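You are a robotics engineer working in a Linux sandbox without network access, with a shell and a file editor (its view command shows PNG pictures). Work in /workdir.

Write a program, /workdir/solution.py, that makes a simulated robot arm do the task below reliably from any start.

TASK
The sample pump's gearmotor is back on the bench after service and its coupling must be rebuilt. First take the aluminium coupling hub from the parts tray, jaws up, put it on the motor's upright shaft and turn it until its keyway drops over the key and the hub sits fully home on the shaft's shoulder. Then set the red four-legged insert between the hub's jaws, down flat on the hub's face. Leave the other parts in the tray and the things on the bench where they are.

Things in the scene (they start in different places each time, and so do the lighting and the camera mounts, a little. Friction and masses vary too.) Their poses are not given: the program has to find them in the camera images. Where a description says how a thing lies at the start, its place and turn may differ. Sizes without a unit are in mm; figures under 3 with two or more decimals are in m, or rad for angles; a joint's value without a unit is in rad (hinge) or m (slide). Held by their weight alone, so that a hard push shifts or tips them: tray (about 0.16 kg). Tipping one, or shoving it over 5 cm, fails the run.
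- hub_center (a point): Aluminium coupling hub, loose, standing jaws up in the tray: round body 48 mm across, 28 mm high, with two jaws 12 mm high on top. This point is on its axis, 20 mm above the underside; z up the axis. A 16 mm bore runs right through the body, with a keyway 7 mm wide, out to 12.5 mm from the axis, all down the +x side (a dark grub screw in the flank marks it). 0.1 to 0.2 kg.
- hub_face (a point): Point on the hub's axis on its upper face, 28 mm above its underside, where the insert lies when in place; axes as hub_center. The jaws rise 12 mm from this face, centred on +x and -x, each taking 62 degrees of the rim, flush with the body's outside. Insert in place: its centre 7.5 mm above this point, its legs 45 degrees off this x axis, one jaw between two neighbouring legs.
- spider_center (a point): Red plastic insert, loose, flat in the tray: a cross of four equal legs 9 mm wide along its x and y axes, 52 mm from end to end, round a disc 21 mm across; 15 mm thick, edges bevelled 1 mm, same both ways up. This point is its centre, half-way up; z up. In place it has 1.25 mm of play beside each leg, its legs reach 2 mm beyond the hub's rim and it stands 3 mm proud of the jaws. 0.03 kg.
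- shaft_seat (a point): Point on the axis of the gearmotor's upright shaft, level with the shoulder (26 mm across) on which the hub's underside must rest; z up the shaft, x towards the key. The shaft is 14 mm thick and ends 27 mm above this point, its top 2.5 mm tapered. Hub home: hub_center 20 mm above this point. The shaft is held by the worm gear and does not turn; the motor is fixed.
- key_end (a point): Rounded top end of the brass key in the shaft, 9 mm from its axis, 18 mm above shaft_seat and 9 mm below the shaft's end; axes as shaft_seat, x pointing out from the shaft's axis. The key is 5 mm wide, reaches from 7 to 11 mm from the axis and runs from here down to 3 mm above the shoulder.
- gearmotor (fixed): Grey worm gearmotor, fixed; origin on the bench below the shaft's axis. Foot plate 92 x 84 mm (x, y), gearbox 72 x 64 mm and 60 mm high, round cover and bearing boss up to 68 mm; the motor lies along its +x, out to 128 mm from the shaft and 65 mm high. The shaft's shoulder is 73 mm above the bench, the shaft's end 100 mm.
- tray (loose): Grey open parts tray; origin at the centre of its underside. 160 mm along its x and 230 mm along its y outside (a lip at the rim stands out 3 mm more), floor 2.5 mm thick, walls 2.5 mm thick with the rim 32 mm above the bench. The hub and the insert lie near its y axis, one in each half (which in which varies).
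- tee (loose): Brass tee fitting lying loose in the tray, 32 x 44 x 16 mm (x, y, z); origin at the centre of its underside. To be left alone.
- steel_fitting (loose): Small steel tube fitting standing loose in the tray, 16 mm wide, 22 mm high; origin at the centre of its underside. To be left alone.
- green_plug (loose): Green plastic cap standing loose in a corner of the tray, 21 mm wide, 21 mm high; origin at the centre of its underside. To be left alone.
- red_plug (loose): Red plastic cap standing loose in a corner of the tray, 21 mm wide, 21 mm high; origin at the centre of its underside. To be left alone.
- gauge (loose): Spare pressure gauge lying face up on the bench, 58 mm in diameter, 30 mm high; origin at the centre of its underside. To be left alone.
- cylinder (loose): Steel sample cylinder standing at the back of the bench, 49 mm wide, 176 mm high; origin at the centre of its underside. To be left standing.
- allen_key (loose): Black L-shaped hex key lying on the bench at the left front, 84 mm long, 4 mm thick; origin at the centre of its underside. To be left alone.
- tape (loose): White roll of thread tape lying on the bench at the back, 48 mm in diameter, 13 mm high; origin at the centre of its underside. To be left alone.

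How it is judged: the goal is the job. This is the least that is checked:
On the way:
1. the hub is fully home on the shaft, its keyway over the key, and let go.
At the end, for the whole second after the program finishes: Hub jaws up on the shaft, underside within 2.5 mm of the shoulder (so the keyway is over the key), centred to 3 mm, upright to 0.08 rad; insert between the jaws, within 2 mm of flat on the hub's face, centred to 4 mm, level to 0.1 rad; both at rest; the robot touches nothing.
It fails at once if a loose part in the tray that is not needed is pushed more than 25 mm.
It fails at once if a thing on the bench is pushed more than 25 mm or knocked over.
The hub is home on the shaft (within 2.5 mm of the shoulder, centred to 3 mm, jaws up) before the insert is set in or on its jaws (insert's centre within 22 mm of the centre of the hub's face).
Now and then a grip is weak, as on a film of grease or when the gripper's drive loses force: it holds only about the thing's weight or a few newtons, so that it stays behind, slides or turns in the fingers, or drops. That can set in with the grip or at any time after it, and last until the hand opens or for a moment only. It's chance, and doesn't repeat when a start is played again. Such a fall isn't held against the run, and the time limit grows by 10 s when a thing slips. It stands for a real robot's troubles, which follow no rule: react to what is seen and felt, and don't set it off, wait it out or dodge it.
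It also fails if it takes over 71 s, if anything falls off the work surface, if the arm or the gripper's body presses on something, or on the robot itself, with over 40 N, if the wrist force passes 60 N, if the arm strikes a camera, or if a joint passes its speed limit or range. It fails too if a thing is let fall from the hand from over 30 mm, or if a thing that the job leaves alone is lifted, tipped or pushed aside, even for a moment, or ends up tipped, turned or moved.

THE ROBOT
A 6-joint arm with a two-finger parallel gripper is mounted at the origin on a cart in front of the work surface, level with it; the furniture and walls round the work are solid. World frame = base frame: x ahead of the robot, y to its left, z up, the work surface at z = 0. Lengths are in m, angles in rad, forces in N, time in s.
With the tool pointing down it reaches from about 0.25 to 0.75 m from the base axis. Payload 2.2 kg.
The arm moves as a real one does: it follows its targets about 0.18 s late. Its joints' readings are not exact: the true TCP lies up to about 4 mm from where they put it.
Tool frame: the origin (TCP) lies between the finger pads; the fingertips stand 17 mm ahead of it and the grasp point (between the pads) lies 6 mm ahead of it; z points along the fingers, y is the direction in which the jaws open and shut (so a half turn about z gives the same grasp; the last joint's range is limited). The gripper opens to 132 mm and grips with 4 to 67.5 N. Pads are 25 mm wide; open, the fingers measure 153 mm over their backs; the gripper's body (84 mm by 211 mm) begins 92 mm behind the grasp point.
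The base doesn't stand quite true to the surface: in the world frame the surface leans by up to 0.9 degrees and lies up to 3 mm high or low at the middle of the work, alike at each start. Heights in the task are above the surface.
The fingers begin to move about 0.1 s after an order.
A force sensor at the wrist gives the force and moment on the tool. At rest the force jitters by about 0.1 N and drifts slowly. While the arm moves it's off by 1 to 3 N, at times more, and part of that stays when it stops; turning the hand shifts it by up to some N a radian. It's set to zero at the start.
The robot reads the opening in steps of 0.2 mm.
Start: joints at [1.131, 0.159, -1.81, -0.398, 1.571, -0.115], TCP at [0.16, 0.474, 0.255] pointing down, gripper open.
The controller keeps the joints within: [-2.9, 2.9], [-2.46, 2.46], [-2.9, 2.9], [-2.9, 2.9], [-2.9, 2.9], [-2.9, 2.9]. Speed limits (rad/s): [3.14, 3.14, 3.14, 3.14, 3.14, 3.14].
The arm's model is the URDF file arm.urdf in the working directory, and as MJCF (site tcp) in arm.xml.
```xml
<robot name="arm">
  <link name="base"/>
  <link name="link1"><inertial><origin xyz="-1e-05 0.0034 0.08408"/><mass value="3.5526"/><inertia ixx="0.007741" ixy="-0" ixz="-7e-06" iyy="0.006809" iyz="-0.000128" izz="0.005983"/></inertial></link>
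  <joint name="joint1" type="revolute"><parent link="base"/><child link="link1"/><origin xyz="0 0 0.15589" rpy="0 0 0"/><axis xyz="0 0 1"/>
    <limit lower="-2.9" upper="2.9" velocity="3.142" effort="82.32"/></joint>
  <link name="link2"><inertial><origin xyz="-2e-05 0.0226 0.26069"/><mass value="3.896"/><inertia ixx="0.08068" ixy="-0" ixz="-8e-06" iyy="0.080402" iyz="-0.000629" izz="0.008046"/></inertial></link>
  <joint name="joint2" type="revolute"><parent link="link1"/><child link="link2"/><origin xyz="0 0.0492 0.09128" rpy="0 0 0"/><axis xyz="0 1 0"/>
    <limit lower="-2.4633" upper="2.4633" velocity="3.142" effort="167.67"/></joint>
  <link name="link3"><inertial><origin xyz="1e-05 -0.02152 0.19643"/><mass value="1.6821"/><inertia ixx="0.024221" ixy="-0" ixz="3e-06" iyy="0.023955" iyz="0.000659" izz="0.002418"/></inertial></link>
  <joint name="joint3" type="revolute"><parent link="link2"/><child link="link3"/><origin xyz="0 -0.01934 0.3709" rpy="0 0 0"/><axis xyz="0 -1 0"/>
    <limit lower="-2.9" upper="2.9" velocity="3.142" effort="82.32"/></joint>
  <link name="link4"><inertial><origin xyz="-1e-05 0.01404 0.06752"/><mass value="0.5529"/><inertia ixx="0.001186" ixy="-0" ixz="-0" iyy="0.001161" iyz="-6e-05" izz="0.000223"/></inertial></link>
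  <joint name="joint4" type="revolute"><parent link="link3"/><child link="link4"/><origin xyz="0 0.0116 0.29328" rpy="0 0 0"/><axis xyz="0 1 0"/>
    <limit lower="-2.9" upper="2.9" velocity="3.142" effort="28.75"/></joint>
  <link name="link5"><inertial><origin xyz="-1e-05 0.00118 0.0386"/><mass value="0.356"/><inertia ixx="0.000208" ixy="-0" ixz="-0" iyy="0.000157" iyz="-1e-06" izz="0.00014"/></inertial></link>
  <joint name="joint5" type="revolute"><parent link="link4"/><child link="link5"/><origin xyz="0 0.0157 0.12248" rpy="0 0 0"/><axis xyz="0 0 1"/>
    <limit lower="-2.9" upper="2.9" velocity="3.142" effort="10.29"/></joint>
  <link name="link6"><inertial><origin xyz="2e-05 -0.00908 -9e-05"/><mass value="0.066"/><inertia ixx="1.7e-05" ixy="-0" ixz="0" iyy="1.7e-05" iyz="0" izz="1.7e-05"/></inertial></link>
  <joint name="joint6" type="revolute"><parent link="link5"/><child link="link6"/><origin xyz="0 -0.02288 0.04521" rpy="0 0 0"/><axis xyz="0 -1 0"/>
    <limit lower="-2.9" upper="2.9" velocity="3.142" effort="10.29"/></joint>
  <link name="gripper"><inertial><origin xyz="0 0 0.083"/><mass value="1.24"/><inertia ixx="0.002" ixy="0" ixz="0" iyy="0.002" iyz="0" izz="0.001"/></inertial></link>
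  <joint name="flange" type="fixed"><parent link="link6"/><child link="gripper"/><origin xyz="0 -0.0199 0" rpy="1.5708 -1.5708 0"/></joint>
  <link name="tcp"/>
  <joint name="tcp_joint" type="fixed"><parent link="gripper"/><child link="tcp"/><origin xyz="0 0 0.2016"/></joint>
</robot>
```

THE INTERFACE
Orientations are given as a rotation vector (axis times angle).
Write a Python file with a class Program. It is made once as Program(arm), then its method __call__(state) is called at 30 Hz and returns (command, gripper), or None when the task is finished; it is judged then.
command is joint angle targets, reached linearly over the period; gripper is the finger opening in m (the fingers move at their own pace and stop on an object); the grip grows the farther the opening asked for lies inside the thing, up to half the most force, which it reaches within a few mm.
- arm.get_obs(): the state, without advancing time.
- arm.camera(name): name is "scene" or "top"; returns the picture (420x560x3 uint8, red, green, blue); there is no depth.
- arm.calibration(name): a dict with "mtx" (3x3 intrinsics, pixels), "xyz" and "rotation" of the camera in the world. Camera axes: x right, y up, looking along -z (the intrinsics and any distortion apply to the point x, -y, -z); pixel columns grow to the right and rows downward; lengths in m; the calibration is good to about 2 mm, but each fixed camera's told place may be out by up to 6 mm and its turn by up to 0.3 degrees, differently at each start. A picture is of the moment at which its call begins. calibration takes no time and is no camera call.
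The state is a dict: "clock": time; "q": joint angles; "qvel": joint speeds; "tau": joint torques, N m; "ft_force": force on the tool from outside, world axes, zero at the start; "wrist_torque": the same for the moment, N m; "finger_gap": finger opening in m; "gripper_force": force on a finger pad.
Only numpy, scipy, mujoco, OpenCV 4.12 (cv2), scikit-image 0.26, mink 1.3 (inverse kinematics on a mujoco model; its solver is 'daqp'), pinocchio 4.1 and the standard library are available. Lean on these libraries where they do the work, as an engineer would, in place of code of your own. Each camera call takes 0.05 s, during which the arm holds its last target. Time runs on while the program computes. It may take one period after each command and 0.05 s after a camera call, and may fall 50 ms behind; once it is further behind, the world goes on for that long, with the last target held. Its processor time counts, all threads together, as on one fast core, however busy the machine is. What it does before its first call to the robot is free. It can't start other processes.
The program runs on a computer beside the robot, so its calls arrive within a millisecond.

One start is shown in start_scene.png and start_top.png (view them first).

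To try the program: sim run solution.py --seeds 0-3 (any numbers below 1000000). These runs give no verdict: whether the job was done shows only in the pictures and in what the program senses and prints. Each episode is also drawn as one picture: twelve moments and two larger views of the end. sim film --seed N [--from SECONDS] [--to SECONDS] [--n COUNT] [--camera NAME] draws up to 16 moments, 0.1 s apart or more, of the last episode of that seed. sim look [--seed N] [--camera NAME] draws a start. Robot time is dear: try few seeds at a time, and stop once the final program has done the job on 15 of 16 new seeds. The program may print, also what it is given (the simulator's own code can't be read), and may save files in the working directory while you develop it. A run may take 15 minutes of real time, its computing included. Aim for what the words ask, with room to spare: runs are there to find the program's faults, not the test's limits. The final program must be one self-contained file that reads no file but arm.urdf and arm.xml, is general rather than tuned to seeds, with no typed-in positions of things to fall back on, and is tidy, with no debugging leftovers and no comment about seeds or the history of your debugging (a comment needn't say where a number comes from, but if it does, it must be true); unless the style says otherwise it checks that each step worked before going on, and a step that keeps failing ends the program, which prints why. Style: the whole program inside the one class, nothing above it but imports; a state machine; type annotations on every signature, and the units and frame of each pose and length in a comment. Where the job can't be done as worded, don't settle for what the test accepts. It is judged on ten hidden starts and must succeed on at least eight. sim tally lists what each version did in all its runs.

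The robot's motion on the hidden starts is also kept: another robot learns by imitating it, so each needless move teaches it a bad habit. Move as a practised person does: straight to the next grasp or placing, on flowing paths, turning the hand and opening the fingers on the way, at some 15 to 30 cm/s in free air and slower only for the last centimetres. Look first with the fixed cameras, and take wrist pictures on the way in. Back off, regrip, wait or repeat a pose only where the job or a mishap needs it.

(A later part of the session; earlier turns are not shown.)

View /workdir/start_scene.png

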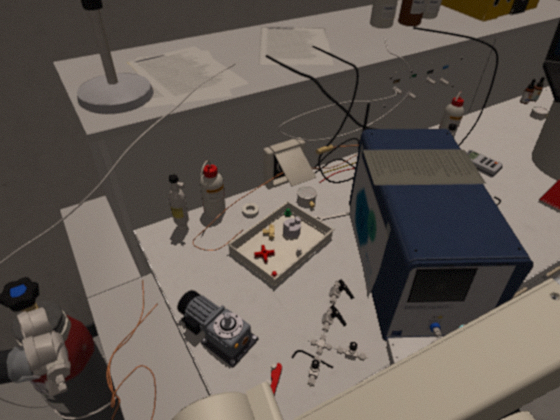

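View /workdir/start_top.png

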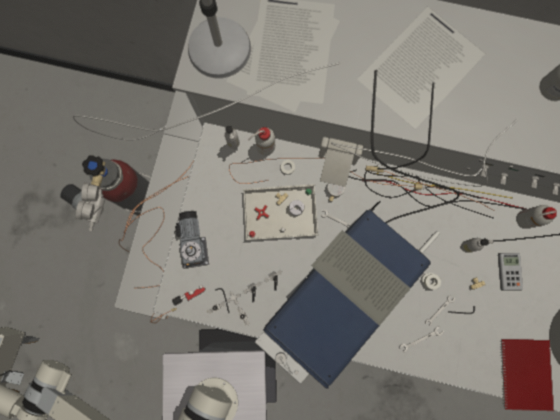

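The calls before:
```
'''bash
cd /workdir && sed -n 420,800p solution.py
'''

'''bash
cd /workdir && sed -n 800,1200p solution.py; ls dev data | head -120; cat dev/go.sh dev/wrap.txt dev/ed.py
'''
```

```text
            if self._firm():
                self.holding = part
                return
            self._note("the grip is weak")
            yield from self._open(part.width + 0.005)

    def _let_go(self) -> Generator[None, None, None]:
        part, self.holding = self.holding, None
        self.target = self.hand.copy()
        yield from self._open(part.width + 0.02)

    def _open(self, gap: float) -> Generator[None, None, None]:
        """Opens the fingers to `gap` (m) and waits until the pads are free."""
        self.opening = gap
        deadline = self.obs["clock"] + 1.0
        while self.obs["clock"] < deadline and (self.obs["gripper_force"] > 0.1 or self.obs["finger_gap"] < gap - 0.012):
            yield

    def _firm(self) -> bool:
        return self.obs["gripper_force"] > self.FIRM_GRIP

    def _check_held(self) -> None:
        if self.holding and self.obs["finger_gap"] < self.holding.width - 0.005:
            part, self.holding = self.holding, None
            raise self.Mishap(f"the {part.name} slipped out of the fingers")

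    def _carry(self, pose: np.ndarray) -> Generator[None, None, None]:
        """Takes the held part to `pose`, give or take its symmetry, and arrives sinking slowly.

        If the grip weakens as the part leaves the ground, it sets the part back and grips it anew.
        """
        start, goal = self.target.copy(), self._hand_for(pose)
        yaw = self._placing_yaw(start, goal, self.holding.symmetry)
        goal = self._hand_for(pose + [0, 0, 0, yaw - goal[3]])
        on_ground = self._part_pose(start)[2] < 0.005
        while True:
            for _ in self._travel(lambda: goal, goal[2] + 0.04, end_speed=self.PRESS_SPEED):
                if on_ground and not self._firm() and self.hand[2] < start[2] + 0.025:
                    break
                yield
            else:
                break
            self._note("the grip weakens at the lift")
            self.target = start.copy()
            yield from self._settle(0.001, at_least=0.35)
            yield from self._regrip()
            self.target = start.copy()
        self._zero_load()

    def _hop(self, pose: np.ndarray) -> Generator[None, None, None]:
        """Lifts the held part off what it touches, to 8 mm above `pose`."""
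        goal = self._hand_for(pose + [0, 0, 0.008, 0])
        yield from self._travel(lambda: goal, goal[2], guarded=False)
        yield from self._settle(0.001)
        self._zero_load()

    def _zero_load(self) -> None:
        self.tare = np.mean(list(self.loads)[-4:], axis=0)
        self.touching = False

    def _press(self, ledges: Sequence[float]) -> Generator[None, None, float]:
        """Lowers the held part until it comes to rest and gives its height.

        It goes slowly where it may land: at the `ledges`, heights from the top one down to its seat.
        """
        stalled = deque(maxlen=10)  # the latest heights under load
        while True:
            height, aim = self._part_pose(self.hand)[2], self._part_pose(self.target)[2]
            if height > ledges[0] + 0.001 and abs(self.loads[-1][2] - self.tare[2]) < 1.5:
                self.tare += 0.3 * (self.loads[-1] - self.tare)
            slow = any(-0.002 < aim - ledge < 0.004 for ledge in ledges) or aim < ledges[-1] or not self._firm()
            push = self._give_way(self.PRESS_SPEED * (1 if slow or self.touching else 2))
            stalled.append(height)
            if push < (0.6 * self.PRESS_FORCE if self._firm() else 0.7 * self.TOUCH_FORCE):
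                stalled.clear()
            long_enough = len(stalled) >= (3 if height < ledges[-1] + 0.001 else stalled.maxlen)
            if long_enough and (stalled[0] - height < 0.0004 or not self._firm()) or height < ledges[-1] - 0.002:
                return height
            yield

    def _give_way(self, speed: float) -> float:
        """One period of sinking at up to `speed` (m/s), yielding to the load; gives the upward force."""
        self._check_held()
        force = (self.loads[-1] - self.tare)[:3]
        if force[2] > self.TOUCH_FORCE and not self.touching:
            self.target[2] = max(self.target[2], self.hand[2] - 0.001)  # the arm lags: drop the lead
        self.touching = force[2] > (0.5 if self.touching else 1.0) * self.TOUCH_FORCE
        if not self.touching:
            self.landing = self._part_pose(self.hand)
        self.target[2] -= speed * np.clip(1 - force[2] / self.PRESS_FORCE, -1, 1) * self.PERIOD
        side = np.hypot(*force[:2])
        if side > 1.5:
            self.target[:2] += force[:2] / side * min(0.001 * (side - 1.5), 0.008) * self.PERIOD
        return force[2]

    def _turn_pressed(self, turns: Sequence[float]) -> Generator[None, None, Turned]:
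        """Turns the held part about its axis, pressing lightly, to each of `turns` from its present yaw."""
        start, wrist = self._part_pose(self.hand), self._wrist_angle(self.hand)
        for turn in np.clip(turns, wrist - self.WRIST_RANGE, wrist + self.WRIST_RANGE):
            while abs(left := start[3] + turn - self._part_pose(self.target)[3]) > 1e-6:
                self._turn_target(np.clip(left, -0.4 * self.PERIOD, 0.4 * self.PERIOD))
                self._give_way(self.PRESS_SPEED)
                dropped = self._part_pose(self.hand)[2] < start[2] - 0.0025
                if dropped or abs(self._load_on_part()[5]) > self.HOLDING_MOMENT:
                    self._turn_target(self.hand[3] - self.target[3])
                    return self.Turned.DROPPED if dropped else self.Turned.HELD
                yield
        return self.Turned.FREE

    def _turn_target(self, turn: float) -> None:
        self.target = self._hand_for(self._part_pose(self.target) + [0, 0, 0, turn])

    def _load_on_part(self) -> np.ndarray:
        """The force, and its moment about the centre of the held part's underside, averaged briefly."""
        load = np.mean(list(self.loads)[-6:], axis=0) - self.tare
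        lever = self._part_pose(self.hand)[:3] - self.hand[:3] - self.SENSOR_ABOVE_TIPS * self._up(self.hand[3], self.lean)
        return np.r_[load[:3], load[3:] - np.cross(lever, load[:3])]

    def _contact_point(self) -> np.ndarray:
        """Where the held part rests on something: x and y from its axis, m, bench axes."""
        load = self._load_on_part()
        return np.array([-load[4], load[3]]) / load[2]

    # ---------------------------------------------------------------- motion

    def _travel(self, goal: Callable[[], np.ndarray], height: float, lean: float | None = None,
                end_speed: float = 0.0, gently: bool = True, guarded: bool = True) -> Generator[None, None, None]:
        """Moves the hand up, across at `height` or more and down to `goal()`, which may shift a little.

        It takes up `lean`, if given, as it turns.
        `gently` slows the last 45 mm: only then does the servo work off the error that friction leaves.
        `guarded` stops the hand at a knock.
        """
        planned = goal()
        path = self._path(np.r_[self.target, self.lean], np.r_[planned, self.lean if lean is None else lean], height)
        steps = np.maximum(np.linalg.norm(np.diff(path[:, :3], axis=0), axis=1),
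                           np.abs(np.diff(path[:, 3:], axis=0)) @ [1, 3] * self.SPEED / self.TURN_RATE)
        done = np.cumsum(steps) - steps / 2
        left = steps.sum() - done
        limits = [self.SPEED ** 2 + 0 * done, 2 * self.ACCELERATION * done, end_speed ** 2 + 2 * self.ACCELERATION * left]
        if gently:
            braking = 2 * self.ACCELERATION * np.maximum(left - 0.045, 0)
            limits.append(np.minimum(end_speed ** 2 + 0.3 * left, self.APPROACH_SPEED ** 2) + braking)
        times = np.r_[0, np.cumsum(steps / np.sqrt(np.min(limits, axis=0) + 1e-9))]
        elapsed, clock, shift = 0.0, self.obs["clock"], np.zeros(4)
        while elapsed < times[-1]:
            self._check_held()
            force, before = self.loads[-1][:3], self.loads[0][:3]
            if guarded and np.linalg.norm(force - before) > self.KNOCK_FORCE and force @ force > before @ before:
                self.target = self.hand.copy()
                raise self.Mishap("the hand ran into something")
            elapsed += np.clip(self.obs["clock"] - clock, self.PERIOD, 0.1)
            clock = self.obs["clock"]
            shift += 0.3 * (goal() - planned - shift)
            *pose, self.lean = (np.interp(elapsed, times, axis) for axis in path.T)
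            self.target = pose + shift
            yield

    @staticmethod
    def _path(start: np.ndarray, goal: np.ndarray, height: float) -> np.ndarray:
        """Poses, each with a lean, along a rounded arch from `start` to `goal`; it turns while moving across."""
        span = np.linalg.norm(goal[:2] - start[:2])
        u = np.linspace(0, 1, 30)[:, None]
        if span < 0.01:
            return start + u * (goal - start)
        corners = [start[:3], np.r_[goal[:2], height], goal[:3]]
        if start[2] < height:
            corners.insert(1, np.r_[start[:2], height])
        points = [start[:3]]
        for before, corner, after in zip(corners, corners[1:], corners[2:]):
            entry, leave = (corner + (end - corner) * min(0.07 / np.linalg.norm(end - corner), 0.5)
                            for end in (before, after))
            points += [*(points[-1] + u[1:] * (entry - points[-1])),
                       *((1 - u[1:]) ** 2 * entry + 2 * u[1:] * (1 - u[1:]) * corner + u[1:] ** 2 * leave)]
        points = np.array([*points, *(points[-1] + u[1:] * (goal[:3] - points[-1]))])
        across = np.linalg.norm(points[:, :2] - start[:2], axis=1) / span
        return np.c_[points, start[3:] + np.outer(across ** 2 * (3 - 2 * across), goal[3:] - start[3:])]

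    def _settle(self, tolerance: float, at_least: float = 0.0) -> Generator[None, None, None]:
        """Waits `at_least` (s), then briefly more until the hand is within `tolerance` (m) of its target."""
        start = self.obs["clock"]
        while (waited := self.obs["clock"] - start) < at_least or \
                waited < at_least + 0.7 and np.linalg.norm(self.hand[:3] - self.target[:3]) > tolerance:
            yield

    def _joints(self, pose: np.ndarray, lean: float) -> np.ndarray:
        """Joint angles that put the hand at `pose` with `lean`."""
        axes = self.bench @ Rotation.from_euler("xyz", [np.pi, lean, pose[3]]).as_matrix()
        tcp = self.bench @ pose[:3] + self.BENCH_ORIGIN - self.TIP_AHEAD_OF_TCP * axes[:, 2]
        self.reach_task.set_target(mink.SE3.from_rotation_and_translation(mink.SO3.from_matrix(axes), tcp))
        for _ in range(3):
            step = mink.solve_ik(self.commanded, [self.reach_task], 1.0, "daqp", damping=1e-9)
            self.commanded.integrate_inplace(step, 1.0)
        return self.commanded.q.copy()

    def _hand_frame(self, joints: np.ndarray) -> np.ndarray:
        """The hand's frame in the bench frame at these joint angles; 4 x 4, m."""
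        self.measured.update(joints)
        tool = self.measured.get_transform_frame_to_world("tcp", "site").as_matrix()
        frame = np.eye(4)
        frame[:3, :3] = self.bench.T @ tool[:3, :3] * [1, -1, -1]
        frame[:3, 3] = (tool[:3, 3] + self.TIP_AHEAD_OF_TCP * tool[:3, 2] - self.BENCH_ORIGIN) @ self.bench
        return frame

    def _hand_pose(self, joints: np.ndarray) -> np.ndarray:
        """The hand's pose at these joint angles; its yaw runs on past a half turn as the wrist does."""
        frame, rough = self._hand_frame(joints), joints[0] - joints[5]
        return np.r_[frame[:3, 3], rough + self._wrap(np.arctan2(-frame[0, 1], frame[1, 1]) - rough)]

    @staticmethod
    def _wrist_angle(pose: np.ndarray) -> float:
        """The last joint's angle with the hand at `pose`; the hand lies 57 mm beside the arm's plane."""
        return np.arctan2(pose[1], pose[0]) - np.arcsin(0.057 / np.hypot(*pose[:2])) - pose[3]

    def _part_pose(self, hand: np.ndarray) -> np.ndarray:
        """The held part's pose with the hand at the pose `hand`."""
        return hand + np.r_[self._turned(self.held[:2], hand[3]), self.held[2:]]

    def _hand_for(self, part: np.ndarray) -> np.ndarray:
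        """The hand's pose with the held part at the pose `part`."""
        return part - np.r_[self._turned(self.held[:2], part[3] - self.held[3]), self.held[2:]]

    # ---------------------------------------------------------------- finding things

    def _take_pictures(self) -> None:
        self.pictures = [self.arm.camera(name).astype(np.float32) for name in self.CAMERAS]

    def _find_shaft(self) -> None:
        """Finds the gearmotor's shaft and the side that its key is on."""
        cover = [self.Slab(59, 60, [self._arc(33)], 3), *self.shapes["shaft"]]
        shades = [(0.6, 0), (-1, -1), (0.3, -0.3), (-0.1, -0.1)]
        pose, score = self._search(self._view(self.TOP), cover, np.array([0.5, 0, 0, 0]), 0.068, 0.4, [0], shades,
                                   bonus=self._within_reach, cell=0.003, margin=0)
        if score < 0.4:
            raise self.Failure("the gearmotor is not to be seen")
        matches = []
        for camera in (self.SCENE, self.TOP):
            view = self._view(camera)
            near, _ = self._search(view, cover, pose, 0.068, 0.02, [0], shades, cell=0.0015, margin=0)
            matches.append(self._fit(view, self.shapes["shaft"], near, axes=(0, 1), margin=2))
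        yaws = np.radians(np.arange(0, 360, 20))
        rough = yaws[self._key_evidence(self.TOP, matches[self.TOP], yaws).argmax()]
        yaws = rough + np.radians(np.arange(-21, 22, 3))
        evidence = sum(self._key_evidence(camera, match, yaws) for camera, match in enumerate(matches))
        if evidence.max() < 25:
            raise self.Failure("the shaft's key is not to be seen")
        self._add_landmark("shaft", [match.pose for match in matches], 0.07, yaws[evidence.argmax()])

    def _key_evidence(self, camera: int, shaft: Match, yaws: np.ndarray) -> np.ndarray:
        """For each yaw, how well a brass key explains the colour that the plain shaft's fit left over."""
        view = self._view(camera)
        left_over = shaft.seen - shaft.drawn * (shaft.seen.sum(1) / shaft.drawn.sum(1))[:, None]
        yellow = left_over[:, 0] - left_over[:, 2]
        yellow /= 1.48 * np.median(np.abs(yellow))
        key, stem = self.shapes["key"]
        evidence = []
        for yaw in yaws:
            behind = self._turned(view.eye[:2] - shaft.pose[:2], -yaw)[0] < 0
            layers = self._draw(view, [key, stem] if behind else [stem, key], np.r_[shaft.pose[:3], yaw], shaft.box)
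            brass = layers[shaft.mask][:, :2] @ [1.0, 0.5]
            evidence.append(max(brass @ yellow, 0) ** 2 / (brass @ brass + 0.02))
        return np.array(evidence)

    def _find_insert(self) -> None:
        pose, score = self._search_insert(self._view(self.TOP), np.array([0.5, 0, self.TRAY_FLOOR, 0]), 0.4,
                                          bonus=self._within_reach)
        if score < 0.62:
            raise self.Failure("the insert is not to be seen")
        poses = []
        for view in (self._view(self.SCENE), self._view(self.TOP)):
            near, _ = self._search_insert(view, pose, 0.02, [pose[3]], cell=0.002)
            poses.append(self._fit(view, self.shapes["insert"], near).pose)
        self._add_landmark("insert", poses, 0.012, (poses[0][3] + poses[1][3]) / 2)

    def _search_insert(self, view: View, around: np.ndarray, radius: float,
                       yaws: Sequence[float] = np.radians(range(0, 90, 15)), cell: float = 0.003,
                       bonus: Callable[[np.ndarray, float], np.ndarray] | None = None) -> tuple[np.ndarray, float]:
        """The insert's rough pose within `radius` (m) of the pose `around`, and its score."""
        return self._search(view, self.shapes["insert"], around, 0.015, radius, yaws, feature="red",
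                            bonus=bonus, cell=cell, margin=round(0.01 / cell))

    def _find_insert_again(self, lost_at: np.ndarray) -> None:
        """Finds the insert, at any height, where it was or under the hand's pose `lost_at`."""
        scene, top = self._view(self.SCENE), self._view(self.TOP)
        places = ((self._where("insert"), 0.02), (lost_at * [1, 1, 0, 1], 0.13))
        pose, score = max((self._search_insert(top, *place) for place in places), key=lambda found: found[1])
        if score < 0.58:
            raise self.Failure("the insert is not to be seen lying flat")
        pose = self._fit(top, self.shapes["insert"], pose).pose
        face, ray = pose[:3] + [0, 0, 0.015], pose[:3] + [0, 0, 0.015] - top.eye
        along_ray = [np.r_[(face + ray * (z - pose[2]) / ray[2])[:2], z, pose[3]] for z in np.arange(0, 0.125, 0.012)]
        near, _ = max((self._search_insert(scene, guess, 0.008, [pose[3]], cell=0.002) for guess in along_ray),
                      key=lambda found: found[1])
        other = self._fit(scene, self.shapes["insert"], near).pose
        crossing = np.linalg.lstsq(np.c_[ray, scene.eye - other[:3] - [0, 0, 0.015]], scene.eye - top.eye)[0]
        centre = top.eye + crossing[0] * ray - [0, 0, 0.015]
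        if centre[2] < 0.005:
            centre[2] = self._floor_at(centre[:2])
        self.rows["insert"] = len(self.landmarks)
        self.landmarks = np.vstack([self.landmarks, np.r_[centre, (pose[3] + other[3]) / 2]])
        self.sightings.append(self.Sighting(self.TOP, self._project(top, face), 0.15, centre + [0, 0, 0.015],
                                            self.rows["insert"]))

    def _floor_at(self, xy: np.ndarray) -> float:
        """The height of the tray's floor or of the bench, whichever is at `xy` (m, bench frame)."""
        return self.TRAY_FLOOR * (np.abs(self._turned(xy - self.tray[:2], -self.tray[3])) < (0.08, 0.115)).all()

    def _find_tray_and_hub(self) -> None:
        """Finds the tray round the insert, the hub in its other half and the parts to keep clear of."""
        scene, top = self._view(self.SCENE), self._view(self.TOP)
        insert = self._where("insert")

        def apart(xy: np.ndarray, pose: np.ndarray, least: float, most: float = np.inf) -> np.ndarray:
            distance = np.linalg.norm(xy - pose[:2], axis=-1)
            return -9.0 * ((distance < least) | (distance > most))

        green, _ = self._search(top, self.shapes["plug"], insert, 0.02, 0.21, [0], feature="green", cell=0.003,
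                                bonus=lambda xy, _: apart(xy, insert, 0.045, 0.21))
        red, _ = self._search(top, self.shapes["plug"], insert, 0.02, 0.21, [0], feature="red", cell=0.003, margin=4,
                              bonus=lambda xy, _: apart(xy, insert, 0.045, 0.21) + apart(xy, green, 0.1, 0.26))

        def layout(xy: np.ndarray, yaw: float) -> np.ndarray:
            """Favours trays with the plugs in corners and the insert near the y axis in one half."""
            *plugs, middle = (np.abs(self._turned(pose[:2] - xy, -yaw)) for pose in (green, red, insert))
            off_corner = sum(np.minimum(((plug - [0.062, 0.097]) ** 2).sum(-1) / 0.02 ** 2, 2) for plug in plugs)
            return -0.2 * off_corner - 9.0 * (np.abs(middle - [0, 0.06]) > 0.035).any(-1)

        tray, _ = self._search(scene, self.shapes["tray"], insert * [1, 1, 0, 0], 0.016, 0.1,
                               np.radians(np.arange(-90, 90, 4)), [(0, -0.8), (0, 0)], bonus=layout, cell=0.004, margin=1)
        self.tray = tray = self._fit(scene, self.shapes["tray"], tray, margin=2, patch=60, fine=2).pose
        floor = tray + [0, 0, self.TRAY_FLOOR, 0]

        def within(xy: np.ndarray, y: float, half_sizes: tuple[float, float]) -> np.ndarray:
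            """Rules out all but a rectangle about (0, y); m, tray's frame."""
            return -9.0 * (np.abs(self._turned(xy - tray[:2], -tray[3]) - [0, y]) > half_sizes).any(-1)

        half = -np.copysign(0.06, self._turned(insert[:2] - tray[:2], -tray[3])[1])
        hub, score = self._search_hub(scene, floor, 0.11, lambda xy, _: within(xy, half, (0.035, 0.032)))
        if score < 0.45:
            raise self.Failure("the hub is not to be seen in the tray")
        self._measure_hub(hub)
        self.first_hub_row = self.rows["hub"]

        def free(xy: np.ndarray, _: float) -> np.ndarray:
            return within(xy, 0, (0.068, 0.08)) + apart(xy, hub, 0.045) + apart(xy, insert, 0.04)

        tee, _ = self._search(scene, self.shapes["tee"], floor, 0.012, 0.11, np.radians(np.arange(0, 360, 20)),
                              feature="yellow", bonus=free, cell=0.003)
        fitting, _ = self._search(scene, self.shapes["fitting"], floor, 0.015, 0.11, [0], [(-0.2, -0.7)], margin=3,
                                  bonus=lambda xy, yaw: free(xy, yaw) + apart(xy, tee, 0.036))
        for name, pose in (("tray", tray), ("tee", tee), ("fitting", fitting), ("plug", green), ("plug", red)):
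            self._add_obstacle(scene, self.shapes[name][-1], pose)

    def _search_hub(self, view: View, around: np.ndarray, radius: float,
                    bonus: Callable[[np.ndarray, float], np.ndarray] | None = None) -> tuple[np.ndarray, float]:
        """The upright hub's rough pose within `radius` (m) of the pose `around`, and its score."""
        return self._search(view, self.shapes["hub"], around, 0.028, radius, np.arange(8) * np.pi / 8,
                            [(0, -0.7), (-0.7, -0.7)], bonus=bonus)

    def _measure_hub(self, rough: np.ndarray, backdrop: np.ndarray | None = None) -> None:
        """Fits the hub in both pictures and decides which of its jaws has the keyway."""
        views, shape = [self._view(camera) for camera in (self.SCENE, self.TOP)], self.shapes["hub"]
        rough = self._fit(views[self.SCENE], shape, rough, backdrop=backdrop).pose
        sides = [[self._fit(view, shape, rough + [0, 0, 0, turn], around=rough, backdrop=behind)
                  for view, behind in zip(views, (backdrop, None))] for turn in (0, np.pi)]
        scene, top = min(sides, key=lambda matches: sum(match.misfit * len(match.seen) for match in matches))
        self._add_landmark("hub", [scene.pose, top.pose], 0.025, 0.7 * scene.pose[3] + 0.3 * top.pose[3])

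    def _hub_on_shaft(self, scene: View, yaws: Sequence[float]) -> tuple[np.ndarray, float]:
        """The hub's likeliest pose on the shaft (home, on the key or on its end) and the misfit a pixel."""
        axis, shape = self._where("shaft")[:2], self.shapes["hub"]
        guesses = [np.r_[axis, z, yaw] for z in (self.SHOULDER, self.KEY_END, self.SHAFT_END) for yaw in yaws]
        rough = min((self._fit(scene, shape, guess, axes=(), backdrop=self.first_picture) for guess in guesses),
                    key=lambda match: match.misfit)
        match = self._fit(scene, shape, rough.pose, backdrop=self.first_picture)
        return match.pose, match.misfit

    def _accept_if_home(self, pose: np.ndarray, misfit: float) -> None:
        """Takes a sighting of the hub as its mounted pose, if it is a clear one and shows it home."""
        offset = pose - self._where("shaft")
        if misfit < self.HUB_MISFIT and pose[2] == self.SHOULDER and np.hypot(*offset[:2]) < 0.003:
```

```text
        if misfit < self.HUB_MISFIT and pose[2] == self.SHOULDER and np.hypot(*offset[:2]) < 0.003:
            change = np.r_[pose[:2] - self.mounted[:2], 0, self._wrap(2 * (pose[3] - self.mounted[3])) / 2]
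            self.mounted += change * (0.65 if self.hub_is_home else 1.0)  # what was felt counts too
            self.hub_is_home = True

    def _check_hub(self) -> None:
        """Looks across at the hub before the insert is taken to it."""
        scene = self._view(self.SCENE, self.arm.camera("scene").astype(np.float32))
        self._accept_if_home(*self._hub_on_shaft(scene, [self.mounted[3]]))
        if not self.hub_is_home:
            raise self.Mishap("the hub was neither felt nor seen to go home")

    def _find_hub_again(self, lost_at: np.ndarray) -> None:
        """Finds the hub on the shaft, where it was, or under the hand's pose `lost_at`."""
        scene, shaft = self._view(self.SCENE), self._where("shaft")
        changes = np.abs(cv2.GaussianBlur(scene.image - self.first_picture, (0, 0), 1.0)).mean(-1) > 5
        changes = cv2.blur(changes.astype(np.float32), (13, 13))

        def changed(xy: np.ndarray, height: float) -> np.ndarray:
            """How much of the picture has changed round points at `xy` and `height`, from 0 to 1."""
            pixels = self._project(scene, np.dstack([xy, np.full(xy.shape[:2], height)])).astype(np.float32)
            return cv2.remap(changes, pixels, None, cv2.INTER_LINEAR)

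        if changed(shaft[None, None, :2], self.SHAFT_END).item() > 0.6:
            pose, misfit = self._hub_on_shaft(scene, np.arange(8) * np.pi / 8)
            self._accept_if_home(pose, misfit)
            if self.hub_is_home:
                return
            if misfit < 1.5 * self.HUB_MISFIT:
                self._measure_hub(pose, self.first_picture)
                return
        places = [(self.landmarks[self.first_hub_row], 0.01, lambda xy, _: 0.1),
                  (lost_at * [1, 1, 0, 0], 0.14, lambda xy, _: 0.4 * changed(xy, 0.02) - 0.3)]
        pose, score = max((self._search_hub(scene, *place) for place in places), key=lambda found: found[1])
        if score < 0.55:
            raise self.Failure("the hub is not to be seen standing jaws up")
        self._measure_hub(np.r_[pose[:2], self._floor_at(pose[:2]), pose[3]])

    def _find_tall_things(self) -> None:
        """Outlines the gearmotor and the blue gas analyser, which the hand and the wrist have to miss."""
        top, body = self._view(self.TOP), self.shapes["motor"]
        motor, _ = self._search(top, body, self._where("shaft"), 0.06, 0.004, np.radians(np.arange(0, 360, 10)),
                                [(-1, -1)], cell=0.004, margin=3)
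        self._add_obstacle(top, body[0], motor)
        white = np.percentile(self._plan_view(top, self.tray[:3], 30, 0.005).image, 70, axis=(0, 1))
        red, green, blue = np.moveaxis((cv2.GaussianBlur(top.image, (0, 0), 1.0) + 4) / white, -1, 0)
        patches = (blue > 1.15 * np.maximum(red, green)) & (red < 0.5)
        patches = cv2.morphologyEx(patches.astype(np.uint8), cv2.MORPH_OPEN, np.ones((15, 15), np.uint8))
        if not patches.any():
            raise self.Failure("the gas analyser is not to be seen")
        corners = cv2.boxPoints(cv2.minAreaRect(cv2.findNonZero(patches)))
        self.obstacles.append((self.TOP, self._dotted(corners.astype(float)), self.ANALYSER_TOP))

    def _add_obstacle(self, view: View, slab: Slab, pose: np.ndarray) -> None:
        """Keeps a slab's last outline in pixels, so that it follows the camera's later corrections."""
        camera = int(np.argmin([np.linalg.norm(view.eye - told["xyz"]) for told in self.calibrations]))
        rim = self._placed(self._dotted(slab.rings[-1]), slab.top, pose)
        self.obstacles.append((camera, self._project(view, rim), rim[0, 2]))

    def _obstacle_points(self, wanted: Part) -> np.ndarray:
        """Points (m, bench frame) along the top edges of what the hand must miss when it takes `wanted`."""
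        other = self._placed(self._arc(26), 15, self._where("insert")) if wanted is self.HUB \
            else self._placed(self._arc(24), 40, self.mounted)
        points = [other]
        for camera, pixels, height in self.obstacles:
            view = self._view(camera)
            rays = np.c_[pixels, np.ones(len(pixels))] @ np.linalg.inv(view.matrix[:, :3]).T
            points.append(view.eye + rays * (height - view.eye[2]) / rays[:, 2:])
        return np.vstack(points)

    @staticmethod
    def _within_reach(xy: np.ndarray, _: float) -> np.ndarray:
        return -9.0 * (np.abs(np.linalg.norm(xy, axis=-1) - 0.5) > 0.28)

    # ---------------------------------------------------------------- tying the cameras to the arm

    def _where(self, part: str) -> np.ndarray:
        """The pose in which a part was last seen; the shaft's has the key's yaw and z = 0."""
        return self.landmarks[self.rows[part]].copy()

    def _add_landmark(self, part: str, poses: Sequence[np.ndarray], height: float, yaw: float) -> None:
        """Records a part from its pose in each camera; its visible features lie `height` (m) up its axis."""
        self.rows[part] = row = len(self.landmarks)
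        self.landmarks = np.vstack([self.landmarks, np.r_[poses[0][:3], self._wrap(yaw)]])
        for camera, pose in enumerate(poses):
            point = pose[:3] + [0, 0, height]
            self.sightings.append(self.Sighting(camera, self._project(self._view(camera), point), 0.15, point, row))
        self._adjust()

    def _sight_fingers(self) -> None:
        """Finds the empty fingers in the scene camera, at a place known from the joints."""
        obs = self.arm.get_obs()
        scene = self._view(self.SCENE, self.arm.camera("scene").astype(np.float32))
        frame = self._hand_frame(obs["q"])
        view = self.View(scene.image, scene.matrix @ frame, (scene.eye - frame[:3, 3]) @ frame[:3, :3])  # hand's frame
        shape = self._fingers(1000 * obs["finger_gap"], np.copysign(1.0, view.eye[1]))
        tips = [slab._replace(top=36) for slab in shape]
        match = self._fit(view, shape, np.zeros(4), axes=(0, 1), patch=14, outline=tips,
                          hidden_by=self.shapes["gripper"], backdrop=self.pictures[self.SCENE])
        if match is not None and match.misfit < 0.6:
            self.sightings.append(self.Sighting(self.SCENE, self._project(view, match.pose[:3]), 0.25, frame[:3, 3]))
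            self._adjust()

    def _adjust(self) -> None:
        """Corrects both cameras' poses and the landmarks' places to agree with all the sightings."""
        cameras, pixels, sigmas, points, rows = (np.array(column) for column in zip(*self.sightings))
        spread = np.repeat([0.004, 0.004], 3)  # m and rad, of the cameras' told poses about the arm's

        def residuals(x: np.ndarray) -> np.ndarray:
            points[rows >= 0, :2] = x[12:].reshape(-1, 2)[rows[rows >= 0]]
            errors = np.zeros_like(pixels)
            for camera, correction in enumerate(x[:12].reshape(2, 6)):
                mine = cameras == camera
                errors[mine] = self._project(self._view(camera, correction=correction), points[mine]) - pixels[mine]
            return np.r_[(errors / sigmas[:, None]).ravel(), (x[:12].reshape(2, 6) / spread).ravel()]

        start = np.r_[self.corrections.ravel(), self.landmarks[:, :2].ravel()]
        x = least_squares(residuals, start, loss="soft_l1", f_scale=2.0, max_nfev=5).x
        self.corrections = x[:12].reshape(2, 6)
        self.landmarks[:, :2] = x[12:].reshape(-1, 2)

    def _view(self, camera: int, image: np.ndarray | None = None, correction: np.ndarray | None = None) -> View:
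        """A camera's picture, by default the lookout's, with the camera's corrected projection."""
        told = self.calibrations[camera]
        correction = self.corrections[camera] if correction is None else correction
        axes = cv2.Rodrigues(correction[3:])[0] @ self.bench.T @ cv2.Rodrigues(told["rotation"])[0] * [1, -1, -1]
        eye = (told["xyz"] - self.BENCH_ORIGIN) @ self.bench + correction[:3]
        matrix = told["mtx"] @ np.column_stack([axes.T, -eye @ axes])
        return self.View(self.pictures[camera] if image is None else image, matrix, eye)

    # ---------------------------------------------------------------- matching shapes to pictures

    def _search(self, view: View, shape: list[Slab], around: np.ndarray, height: float, radius: float,
                yaws: Sequence[float], shades: Sequence[tuple[float, float]] = ((1, 1),), feature: str = "grey",
                bonus: Callable[[np.ndarray, float], np.ndarray] | None = None,
                cell: float = 0.002, margin: int = 2) -> tuple[np.ndarray, float]:
        """The pose within `radius` (m) of `around` in which a shape correlates best, and the score.

        The picture is resampled to `cell` (m) on the plane `height` (m) up the shape. `shades` gives
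        each material's top and sides against the background; `bonus(xy, yaw)` is added to the score.
        """
        extent = max(np.abs(ring).sum(1).clip(max=np.hypot(*ring.T)).max() / 1000
                     + 1.2 * max(abs(slab.bottom / 1000 - height), abs(slab.top / 1000 - height))
                     for slab in shape for ring in slab.rings)
        half, cells = int(extent / cell) + margin + 2, int(radius / cell)
        plan = self._plan_view(view, around[:3] + [0, 0, height], half + cells, cell)
        values, noise = self._feature(plan.image, feature)
        values -= values.mean()
        offsets = np.arange(-cells, cells + 1) * cell
        xy = np.stack(np.meshgrid(around[0] + offsets, around[1] - offsets), axis=-1)
        shades = np.float32(shades)
        scores = []
        for yaw in yaws:
            layers = self._draw(plan, shape, np.r_[around[:3], yaw], (cells, cells, 2 * half + 1, 2 * half + 1), 2)
            weights = self._grown(self._coverage(layers) > 0.3, margin).astype(np.float32)
            weights /= weights.sum()
            template = layers[..., 0::4] @ shades[:, 0] + layers[..., 1::4] @ shades[:, 1]
            template -= (template * weights).sum()
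            template *= weights / np.sqrt((template ** 2 * weights).sum())
            product, mean, square = (cv2.matchTemplate(image, kernel, cv2.TM_CCORR) for image, kernel in
                                     ((values, template), (values, weights), (values ** 2, weights)))
            scores.append(product / np.sqrt(np.maximum(square - mean ** 2, 0) + noise ** 2)
                          + (bonus(xy, yaw) if bonus else 0))
        turn, row, column = np.unravel_index(np.argmax(scores), np.shape(scores))
        return np.r_[xy[row, column], around[2], yaws[turn]], float(scores[turn][row, column])

    def _plan_view(self, view: View, centre: np.ndarray, half: int, cell: float) -> View:
        """The view turned to look straight down, `half` cells each way from `centre` (m, bench frame)."""
        depth, foot = (view.eye[2] - centre[2]) / cell, (view.eye[:2] - centre[:2]) / cell
        square = np.array([[depth, 0, half + foot[0]], [0, depth, half - foot[1]], [0, 0, 1]]) * [1, -1, -1]
        image = cv2.warpPerspective(view.image, square @ np.linalg.inv(view.matrix[:, :3]), (2 * half + 1,) * 2,
                                    borderMode=cv2.BORDER_REPLICATE)
        return self.View(image, np.column_stack([square, -square @ view.eye]), view.eye)

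    @staticmethod
    def _feature(image: np.ndarray, name: str) -> tuple[np.ndarray, float]:
        """One channel that depends little on the lighting's strength, and the contrast below which it is noise."""
        red, green, blue = np.moveaxis(image + 8, -1, 0)
        if name == "red":
            return 3 * np.clip(0.8 - np.maximum(green, blue) / red, 0, 0.35), 0.1
        if name == "green":
            return 3 * np.clip(0.95 - np.maximum(red, blue) / green, 0, 0.3), 0.05
        if name == "yellow":
            return 2 * np.minimum(np.log(green / blue), 1), 0.05
        return np.log(red + green + blue), 0.05

    def _fit(self, view: View, shape: list[Slab], pose: np.ndarray, axes: Sequence[int] = (0, 1, 3),
             margin: int = 3, patch: int = 9, fine: int = 4, around: np.ndarray | None = None,
             outline: list[Slab] | None = None, hidden_by: list[Slab] | None = None,
             backdrop: np.ndarray | None = None) -> Match | None:
        """Refines the `axes` of a shape's pose by Gauss-Newton, solving for its colours at each step.

        Compares the pixels within `margin` of `outline` at the pose `around` (by default the shape at
        `pose`), less those `hidden_by` another shape; gives None if too few remain. The
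        background is a blend of colours `patch` pixels apart, plus the `backdrop` picture if given.
        """
        pose, axes = pose.copy(), list(axes)
        around = pose if around is None else around
        outline = outline or shape
        box = left, upper, width, height = self._bounds(view, outline, around, margin + 1)
        window = np.s_[upper:upper + height, left:left + width]
        mask = self._grown(self._coverage(self._draw(view, outline, around, box, fine)) > 0.5, margin)
        if hidden_by:
            mask &= self._coverage(self._draw(view, hidden_by, around, box, 1)) < 0.02
        if mask.sum() < 100:
            return None
        seen = view.image[window][mask].astype(float)
        ground = np.einsum("ia,jb->ijab", self._tents(height, patch), self._tents(width, patch))[mask]
        ground = np.c_[np.ones(len(seen)), ground.reshape(len(seen), -1)]
        if backdrop is not None:
            ground = np.c_[ground, backdrop[window][mask] / 30]
        materials = 1 + max(slab.material for slab in shape)
        ridge = np.diag(np.r_[np.tile([1e-3, 1e-3, 0.1, 0.1], materials), 1e-3, np.full(ground.shape[1] - 1, 0.1)])
        tolerance = 0.08 * np.median(view.image[window])
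        probes = np.diag([0.001, 0.001, 0.001, 0.05])[axes]  # m and rad

        def basis(at: np.ndarray) -> np.ndarray:
            layers = self._draw(view, shape, at, box, fine)[mask]
            return np.c_[layers, ground * (1 - self._coverage(layers))[:, None]]

        weights, step = np.ones((len(seen), 1)), np.ones(len(axes))
        for steps_left in reversed(range(8)):
            design = basis(pose)
            for _ in range(2):
                solver = np.linalg.solve((design * weights).T @ design + ridge, (design * weights).T)
                colours = solver @ seen
                error = seen - design @ colours
                misfit = (error ** 2).mean(1, keepdims=True) / tolerance ** 2
                weights = 1 / (1 + misfit)
            if not steps_left or np.abs(step).max(initial=0) < 0.08:
                break
            slopes = [(basis(pose + probe) - basis(pose - probe)) @ colours / 2 for probe in probes]
            jacobian = np.array([((slope - design @ (solver @ slope)) * weights ** 0.5).ravel() for slope in slopes])
            step = np.clip(1.3 * np.linalg.lstsq(jacobian.T, (error * weights ** 0.5).ravel())[0], -3, 3)
            pose += step @ probes
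        return self.Match(pose, float(np.log1p(misfit).mean()), box, mask, seen, seen - error)

    def _draw(self, view: View, shape: list[Slab], pose: np.ndarray, box: tuple[int, int, int, int],
              fine: int = 4) -> np.ndarray:
        """Paints the slabs in order, `fine` times oversampled, and blurs them as the cameras do.

        Gives four layers a material over the `box`: how much of each pixel its tops cover, how much
        its sides do, and the latter times the x and the y of the sides' normals.
        """
        left, upper, width, height = box
        labels = np.zeros((height * fine, width * fine), np.uint8)
        for slab in shape:
            first_label, caps, walls = 1 + 13 * slab.material, [], []
            for ring in slab.rings:
                foot, head = self._placed(ring, slab.bottom, pose), self._placed(ring, slab.top, pose)
                pixels = (self._project(view, np.stack([foot, head])) - [left - 0.5, upper - 0.5]) * fine - 0.5
                low, high = np.round(16 * pixels).astype(np.int32)
                after = np.arange(1, len(ring) + 1) % len(ring)
                normals = (foot[after] - foot)[:, 1::-1] * [1, -1]
                to_eye = (view.eye - (foot + foot[after]) / 2)[:, :2]
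                sectors = np.round(np.arctan2(normals[:, 1], normals[:, 0]) * 6 / np.pi).astype(int) % 12
                quads, distances = np.stack([low, low[after], high[after], high], axis=1), np.hypot(*to_eye.T)
                walls += [(distances[i], quads[i], sectors[i]) for i in np.flatnonzero((normals * to_eye).sum(1) > 0)]
                caps.append(high)
            for _, quad, sector in sorted(walls, key=lambda wall: -wall[0]):
                cv2.fillConvexPoly(labels, quad, int(first_label + sector), shift=4)
            cv2.fillPoly(labels, caps, first_label + 12, shift=4)
        angles = np.arange(12) * np.pi / 6
        shading = np.vstack([np.column_stack([0 * angles, 1 + 0 * angles, np.cos(angles), np.sin(angles)]), [1, 0, 0, 0]])
        labels, layers = cv2.merge([labels] * 4), []
        for material in range(1 + max(slab.material for slab in shape)):
            table = np.zeros((1, 256, 4), np.float32)
            table[0, 1 + 13 * material:14 + 13 * material] = shading
            sharp = cv2.resize(cv2.LUT(labels, table), (width, height), interpolation=cv2.INTER_AREA)
            layers.append(cv2.GaussianBlur(sharp, (0, 0), 0.75))
        return np.dstack(layers)

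    def _bounds(self, view: View, shape: list[Slab], pose: np.ndarray, margin: int) -> tuple[int, int, int, int]:
        """Left, top, width and height, in pixels, of the box round a shape."""
        pixels = self._project(view, np.vstack([self._placed(ring, z, pose) for slab in shape
                                                for ring in slab.rings for z in (slab.bottom, slab.top)]))
        size = np.array(view.image.shape[1::-1])
        low = np.clip(np.floor(pixels.min(0)) - margin, 0, size - 2).astype(int)
        high = np.clip(np.ceil(pixels.max(0)) + margin + 1, low + 2, size).astype(int)
        return (*low, *(high - low))

    @staticmethod
    def _coverage(layers: np.ndarray) -> np.ndarray:
        return (layers[..., 0::4] + layers[..., 1::4]).sum(-1)

    @staticmethod
    def _grown(mask: np.ndarray, pixels: int) -> np.ndarray:
        disc = cv2.getStructuringElement(cv2.MORPH_ELLIPSE, (2 * pixels + 1,) * 2)
        return cv2.dilate(mask.astype(np.uint8), disc) > 0

    @staticmethod
    def _tents(length: int, spacing: int) -> np.ndarray:
        """Linear interpolation weights over `length` pixels for knots about `spacing` pixels apart."""
        knots = max(2, round(length / spacing) + 1)
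        return np.maximum(1 - np.abs(np.linspace(0, knots - 1, length)[:, None] - np.arange(knots)), 0)

    @staticmethod
    def _project(view: View, points: np.ndarray) -> np.ndarray:
        """Pixels of points (m, bench frame)."""
        rays = points @ view.matrix[:, :3].T + view.matrix[:, 3]
        return rays[..., :2] / rays[..., 2:]

    # ---------------------------------------------------------------- shapes (mm, own frames)

    def _make_shapes(self) -> dict[str, list[Slab]]:
        slab, arc, box = self.Slab, self._arc, self._box
        bore = np.vstack([arc(8.2, 25, 335, 12), [(12.5, -3.5), (12.5, 3.5)]])[::-1]
        jaw = np.vstack([arc(24, -31, 31, 6), arc(13.8, 20.4, -20.4, 3)])
        leg = np.array([(9.5, -4.5), (26, -4.5), (26, 4.5), (9.5, 4.5), (7.4, 7.4)])
        cross = np.vstack([self._turned(leg, k * np.pi / 2) for k in range(4)])
        seated = self._turned(cross, np.pi / 4)
        inside = box(-77.5, 77.5, 112.5)
        tee = np.array([(-16, -22), (0, -22), (0, -8), (16, -8), (16, 8), (0, 8), (0, 22), (-16, 22.0)])
        motor = np.array([(-40, -36), (128, -36), (128, 36), (-40, 36.0)])
        stem = arc(7, count=12)
        return {
            "hub": [slab(0.8, 16.5, [arc(24), bore]), slab(11.5, 16.5, [box(23.5, 24.3, 2.7)], 1),
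                    slab(16.5, 27.7, [arc(24), bore]), slab(27.7, 39.7, [jaw, -jaw])],
            "insert": [slab(0, 15, [cross])],
            "coupling": [slab(28, 40, [seated]), slab(28, 40, [jaw, -jaw], 1), slab(40, 43, [seated])],
            "shaft": [slab(60, 63.5, [arc(29.7)]), slab(63.5, 68, [arc(20.5)]), slab(68, 69, [arc(17)], 1),
                      slab(69, 73, [arc(13)], 2), slab(73, 97.5, [stem], 2), slab(97.5, 100, [0.83 * stem], 2)],
            "key": [slab(76, 90, [box(7, 11, 2.4)]), slab(76, 97.5, [stem], 1)],
            "motor": [slab(10, 66, [motor])],
            "tray": [slab(2.4, 2.5, [inside], 1), slab(0, 30, [box(-80, 80, 115), inside[::-1]]),
                     slab(30, 32, [box(-83, 83, 118), inside[::-1]])],
            "tee": [slab(0, 16, [tee])],
            "fitting": [slab(0, 21, [arc(7.5, count=12)])],
            "plug": [slab(0, 21, [arc(10.5, count=12)])],
            "gripper": [slab(98, 200, [box(-30, 30, 108)]), slab(88, 140, [box(-66, -20, 26)])],
        }

    def _shadowed_hub(self, slant: np.ndarray) -> list[Slab]:
        """The hub with its shadows; they fall `slant` (x, y in the hub's frame) aside for each mm of height."""
        *body, jaws = self.shapes["hub"]
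        rim, bore = np.float32(self._arc(24)), np.float32(self._arc(8.2, count=12))

        def swept(ring: np.ndarray, low: float, high: float) -> np.ndarray:
            return cv2.convexHull(np.float32(np.vstack([ring + low * slant, ring + high * slant])))[:, 0]

        def overlap(a: np.ndarray, b: np.ndarray) -> list[np.ndarray]:
            area, ring = cv2.intersectConvexConvex(a, b)
            return [ring[:, 0]] if area > 1 else []

        floor = [self.Slab(0, 0, [swept(jaw, 28, 40)], 2) for jaw in jaws.rings]
        floor.append(self.Slab(0, 0, [swept(rim, 0, 28), *overlap(bore, swept(bore, 28, 28))], 2))
        face = [self.Slab(jaws.bottom, jaws.bottom, [ring], 3)
                for jaw in jaws.rings for ring in overlap(rim, swept(jaw, 0, 12))]
        return [*floor, *body, *face, jaws]

    def _fingers(self, gap: float, near_side: float) -> list[Slab]:
        """The fingers in the hand's frame, `gap` (mm) apart, the one on the y side `near_side` painted last."""
        pad, back = (self._box(-half_width, half_width, (outer - inner) / 2) + [0, (gap + inner + outer) / 2]
                     for half_width, inner, outer in ((12, 1, 4), (13, 4, 9.5)))
        return [self.Slab(0, 60, [-near_side * back]), self.Slab(1, 55, [-near_side * pad, near_side * pad], 1),
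                self.Slab(0, 60, [near_side * back])]

    def _placed(self, ring: np.ndarray, z: float, pose: np.ndarray) -> np.ndarray:
        """Points (m, bench frame) of an outline at the height `z` (both mm) of a shape at `pose`."""
        return np.column_stack([self._turned(ring, pose[3]), np.full(len(ring), z)]) / 1000 + pose[:3]

    @staticmethod
    def _arc(radius: float, start: float = 0, end: float = 360, count: int = 24) -> np.ndarray:
        """Points on a circle, from `start` to `end` in degrees."""
        angles = np.radians(np.linspace(start, end, count, endpoint=end - start < 360))
        return radius * np.column_stack([np.cos(angles), np.sin(angles)])

    @staticmethod
    def _box(x_from: float, x_to: float, half_y: float) -> np.ndarray:
        return np.array([(x_from, -half_y), (x_to, -half_y), (x_to, half_y), (x_from, half_y)], float)

    @staticmethod
    def _dotted(ring: np.ndarray) -> np.ndarray:
        """An outline with points no more than 3 of its units apart."""
        return np.vstack([np.linspace(a, b, int(np.linalg.norm(b - a) / 3) + 1, endpoint=False)
                          for a, b in zip(ring, np.roll(ring, -1, axis=0))])

    @staticmethod
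    def _turned(xy: np.ndarray, yaw: float) -> np.ndarray:
        return xy @ np.array([[np.cos(yaw), np.sin(yaw)], [-np.sin(yaw), np.cos(yaw)]])

    @staticmethod
    def _wrap(angle: float | np.ndarray) -> float | np.ndarray:
        return (angle + np.pi) % (2 * np.pi) - np.pi
data:
ex1.pkl
ex2_0.07222.pkl
ex2_0.07380.pkl
ex2_0.07440.pkl
ex2_0.08351.pkl
g_1799218681.670.pkl
g_1799218681.715.pkl
g_1799218681.823.pkl
g_1799218681.861.pkl
g_1799218711.985.pkl
g_1799218716.887.pkl
g_1799218721.399.pkl
g_1799218726.276.pkl
g_1799218731.173.pkl
g_1799218735.704.pkl
g_1799218739.989.pkl
g_1799218744.186.pkl
g_1799218748.619.pkl
g_1799218753.054.pkl
g_1799218757.017.pkl
g_1799218761.845.pkl
g_1799218767.950.pkl
g_1799218773.727.pkl
g_1799218778.763.pkl
g_1799218783.655.pkl
run_a_0.09388.pkl
run_a_0.09849.pkl
run_b_0.07222.pkl
run_b_0.07440.pkl
run_c_0.07380.pkl
run_c_0.08351.pkl
run_c_0.08697.pkl
run_c_0.10315.pkl
run_d_0.06837.pkl
run_d_0.09143.pkl
run_d_0.09256.pkl
run_d_0.10335.pkl

dev:
base.py
common.py
ed.py
ex1.py
ex2.py
go.sh
grab.py
pl.py
rough.py
t_all.py
t_f.py
t_flip.py
t_hub.py
t_id.py
t_key.py
t_mot.py
t_mounted.py
t_pool.py
t_sh.py
t_sight.py
t_survey.py
t_tune.py
trk.py
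vis.py
w.py
wrap.txt
#!/bin/bash
# usage: go.sh tag seeds [extra-methods-file]
cd /workdir; (cat solution.py; echo "TAG='$1'"; cat dev/wrap.txt; [ -n "$3" ] && cat $3) > dev/w.py; sim run dev/w.py --seeds $2


Base = Program
class Program(Base):
    def __init__(s, arm):
        import time
        s.rec=[]; s.shots=[]; s.ev=[]
        class A:
            get_obs=staticmethod(arm.get_obs); calibration=staticmethod(arm.calibration)
            @staticmethod
            def camera(n):
                o=arm.get_obs(); im=arm.camera(n); s.shots.append((n,o,im,s.corrections.copy())); return im
        s.real=arm; super().__init__(A)
        s.name='data/run_%s_%.5f.pkl'%(TAG,s.calibrations[0]['xyz'][0]); print(s.name)
    def _choose_grip(s,*a):
        r=super()._choose_grip(*a); print('  grip',a[0].name,np.degrees(r).round(),s._where(a[0].name)[:3].round(3)); return r
    def _accept_if_home(s,p,m):
        print('  hub seen z=%.0f'%(p[2]*1e3),((p-s._where('shaft'))[:2]*1e3).round(1),'yaw %.1f'%np.degrees(s._wrap(2*(p[3]-s.mounted[3]))/2),'misfit %.2f'%m); super()._accept_if_home(p,m)
    def _search(s,v,shape,*a,**k):
        r=super()._search(v,shape,*a,**k)
        if shape is s.shapes['coupling']: print('  inspect',((r[0]-s.mounted)[:2]*1e3).round(1),round(r[1],2))
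        return r
    def _note(s,m):
        s.ev.append((s.obs['clock'],m)); super()._note(m)
    def _press(s,ledges):
        h=yield from super()._press(ledges)
        ref=s._where('shaft') if s.state.name=='MOUNT_HUB' else s.mounted
        d=s.landing-ref
        print('  %.1f stall z=%.1f dxy=%s dyaw=%.1f load=%s e=%.1f'%(s.obs['clock'],h*1e3,(d[:2]*1e3).round(1),np.degrees(s._wrap(d[3])),s._load_on_part().round(2),s.held[0]*1e3))
        return h
    def __call__(s, st):
        import pickle
        out=super().__call__(st)
        if len(s.rec) and (s.rec[-1]['gripper_force']>31)!=(st['gripper_force']>31) and s.holding and st['gripper_force']<31: print('  %.1f sag %.1f'%(st['clock'],st['gripper_force']))
        s.rec.append(dict(st,hand=s.hand.copy(),target=s.target.copy(),open=s.opening,state=s.state.name,part=s._part_pose(s.hand),tare=s.tare.copy(),lean=s.lean))
        if out is None:
            for n in s.CAMERAS: s.arm.camera(n)
            pickle.dump(dict(rec=s.rec,shots=s.shots,ev=s.ev,cal=s.calibrations,corr=s.corrections,lm=s.landmarks,rows=s.rows,mounted=s.mounted,sight=[tuple(x) for x in s.sightings]),open(s.name,'wb'))
        return out
class Ed:
    def __init__(e,f='/workdir/solution.py'): e.f=f; e.s=open(f).read()
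    def rep(e,a,b):
        assert e.s.count(a)==1,(e.s.count(a),a); e.s=e.s.replace(a,b)
    def between(e,a,b,new):
        i=e.s.index(a); j=e.s.index(b,i); e.s=e.s[:i]+new+e.s[j:]
    def save(e): open(e.f,'w').write(e.s)
```

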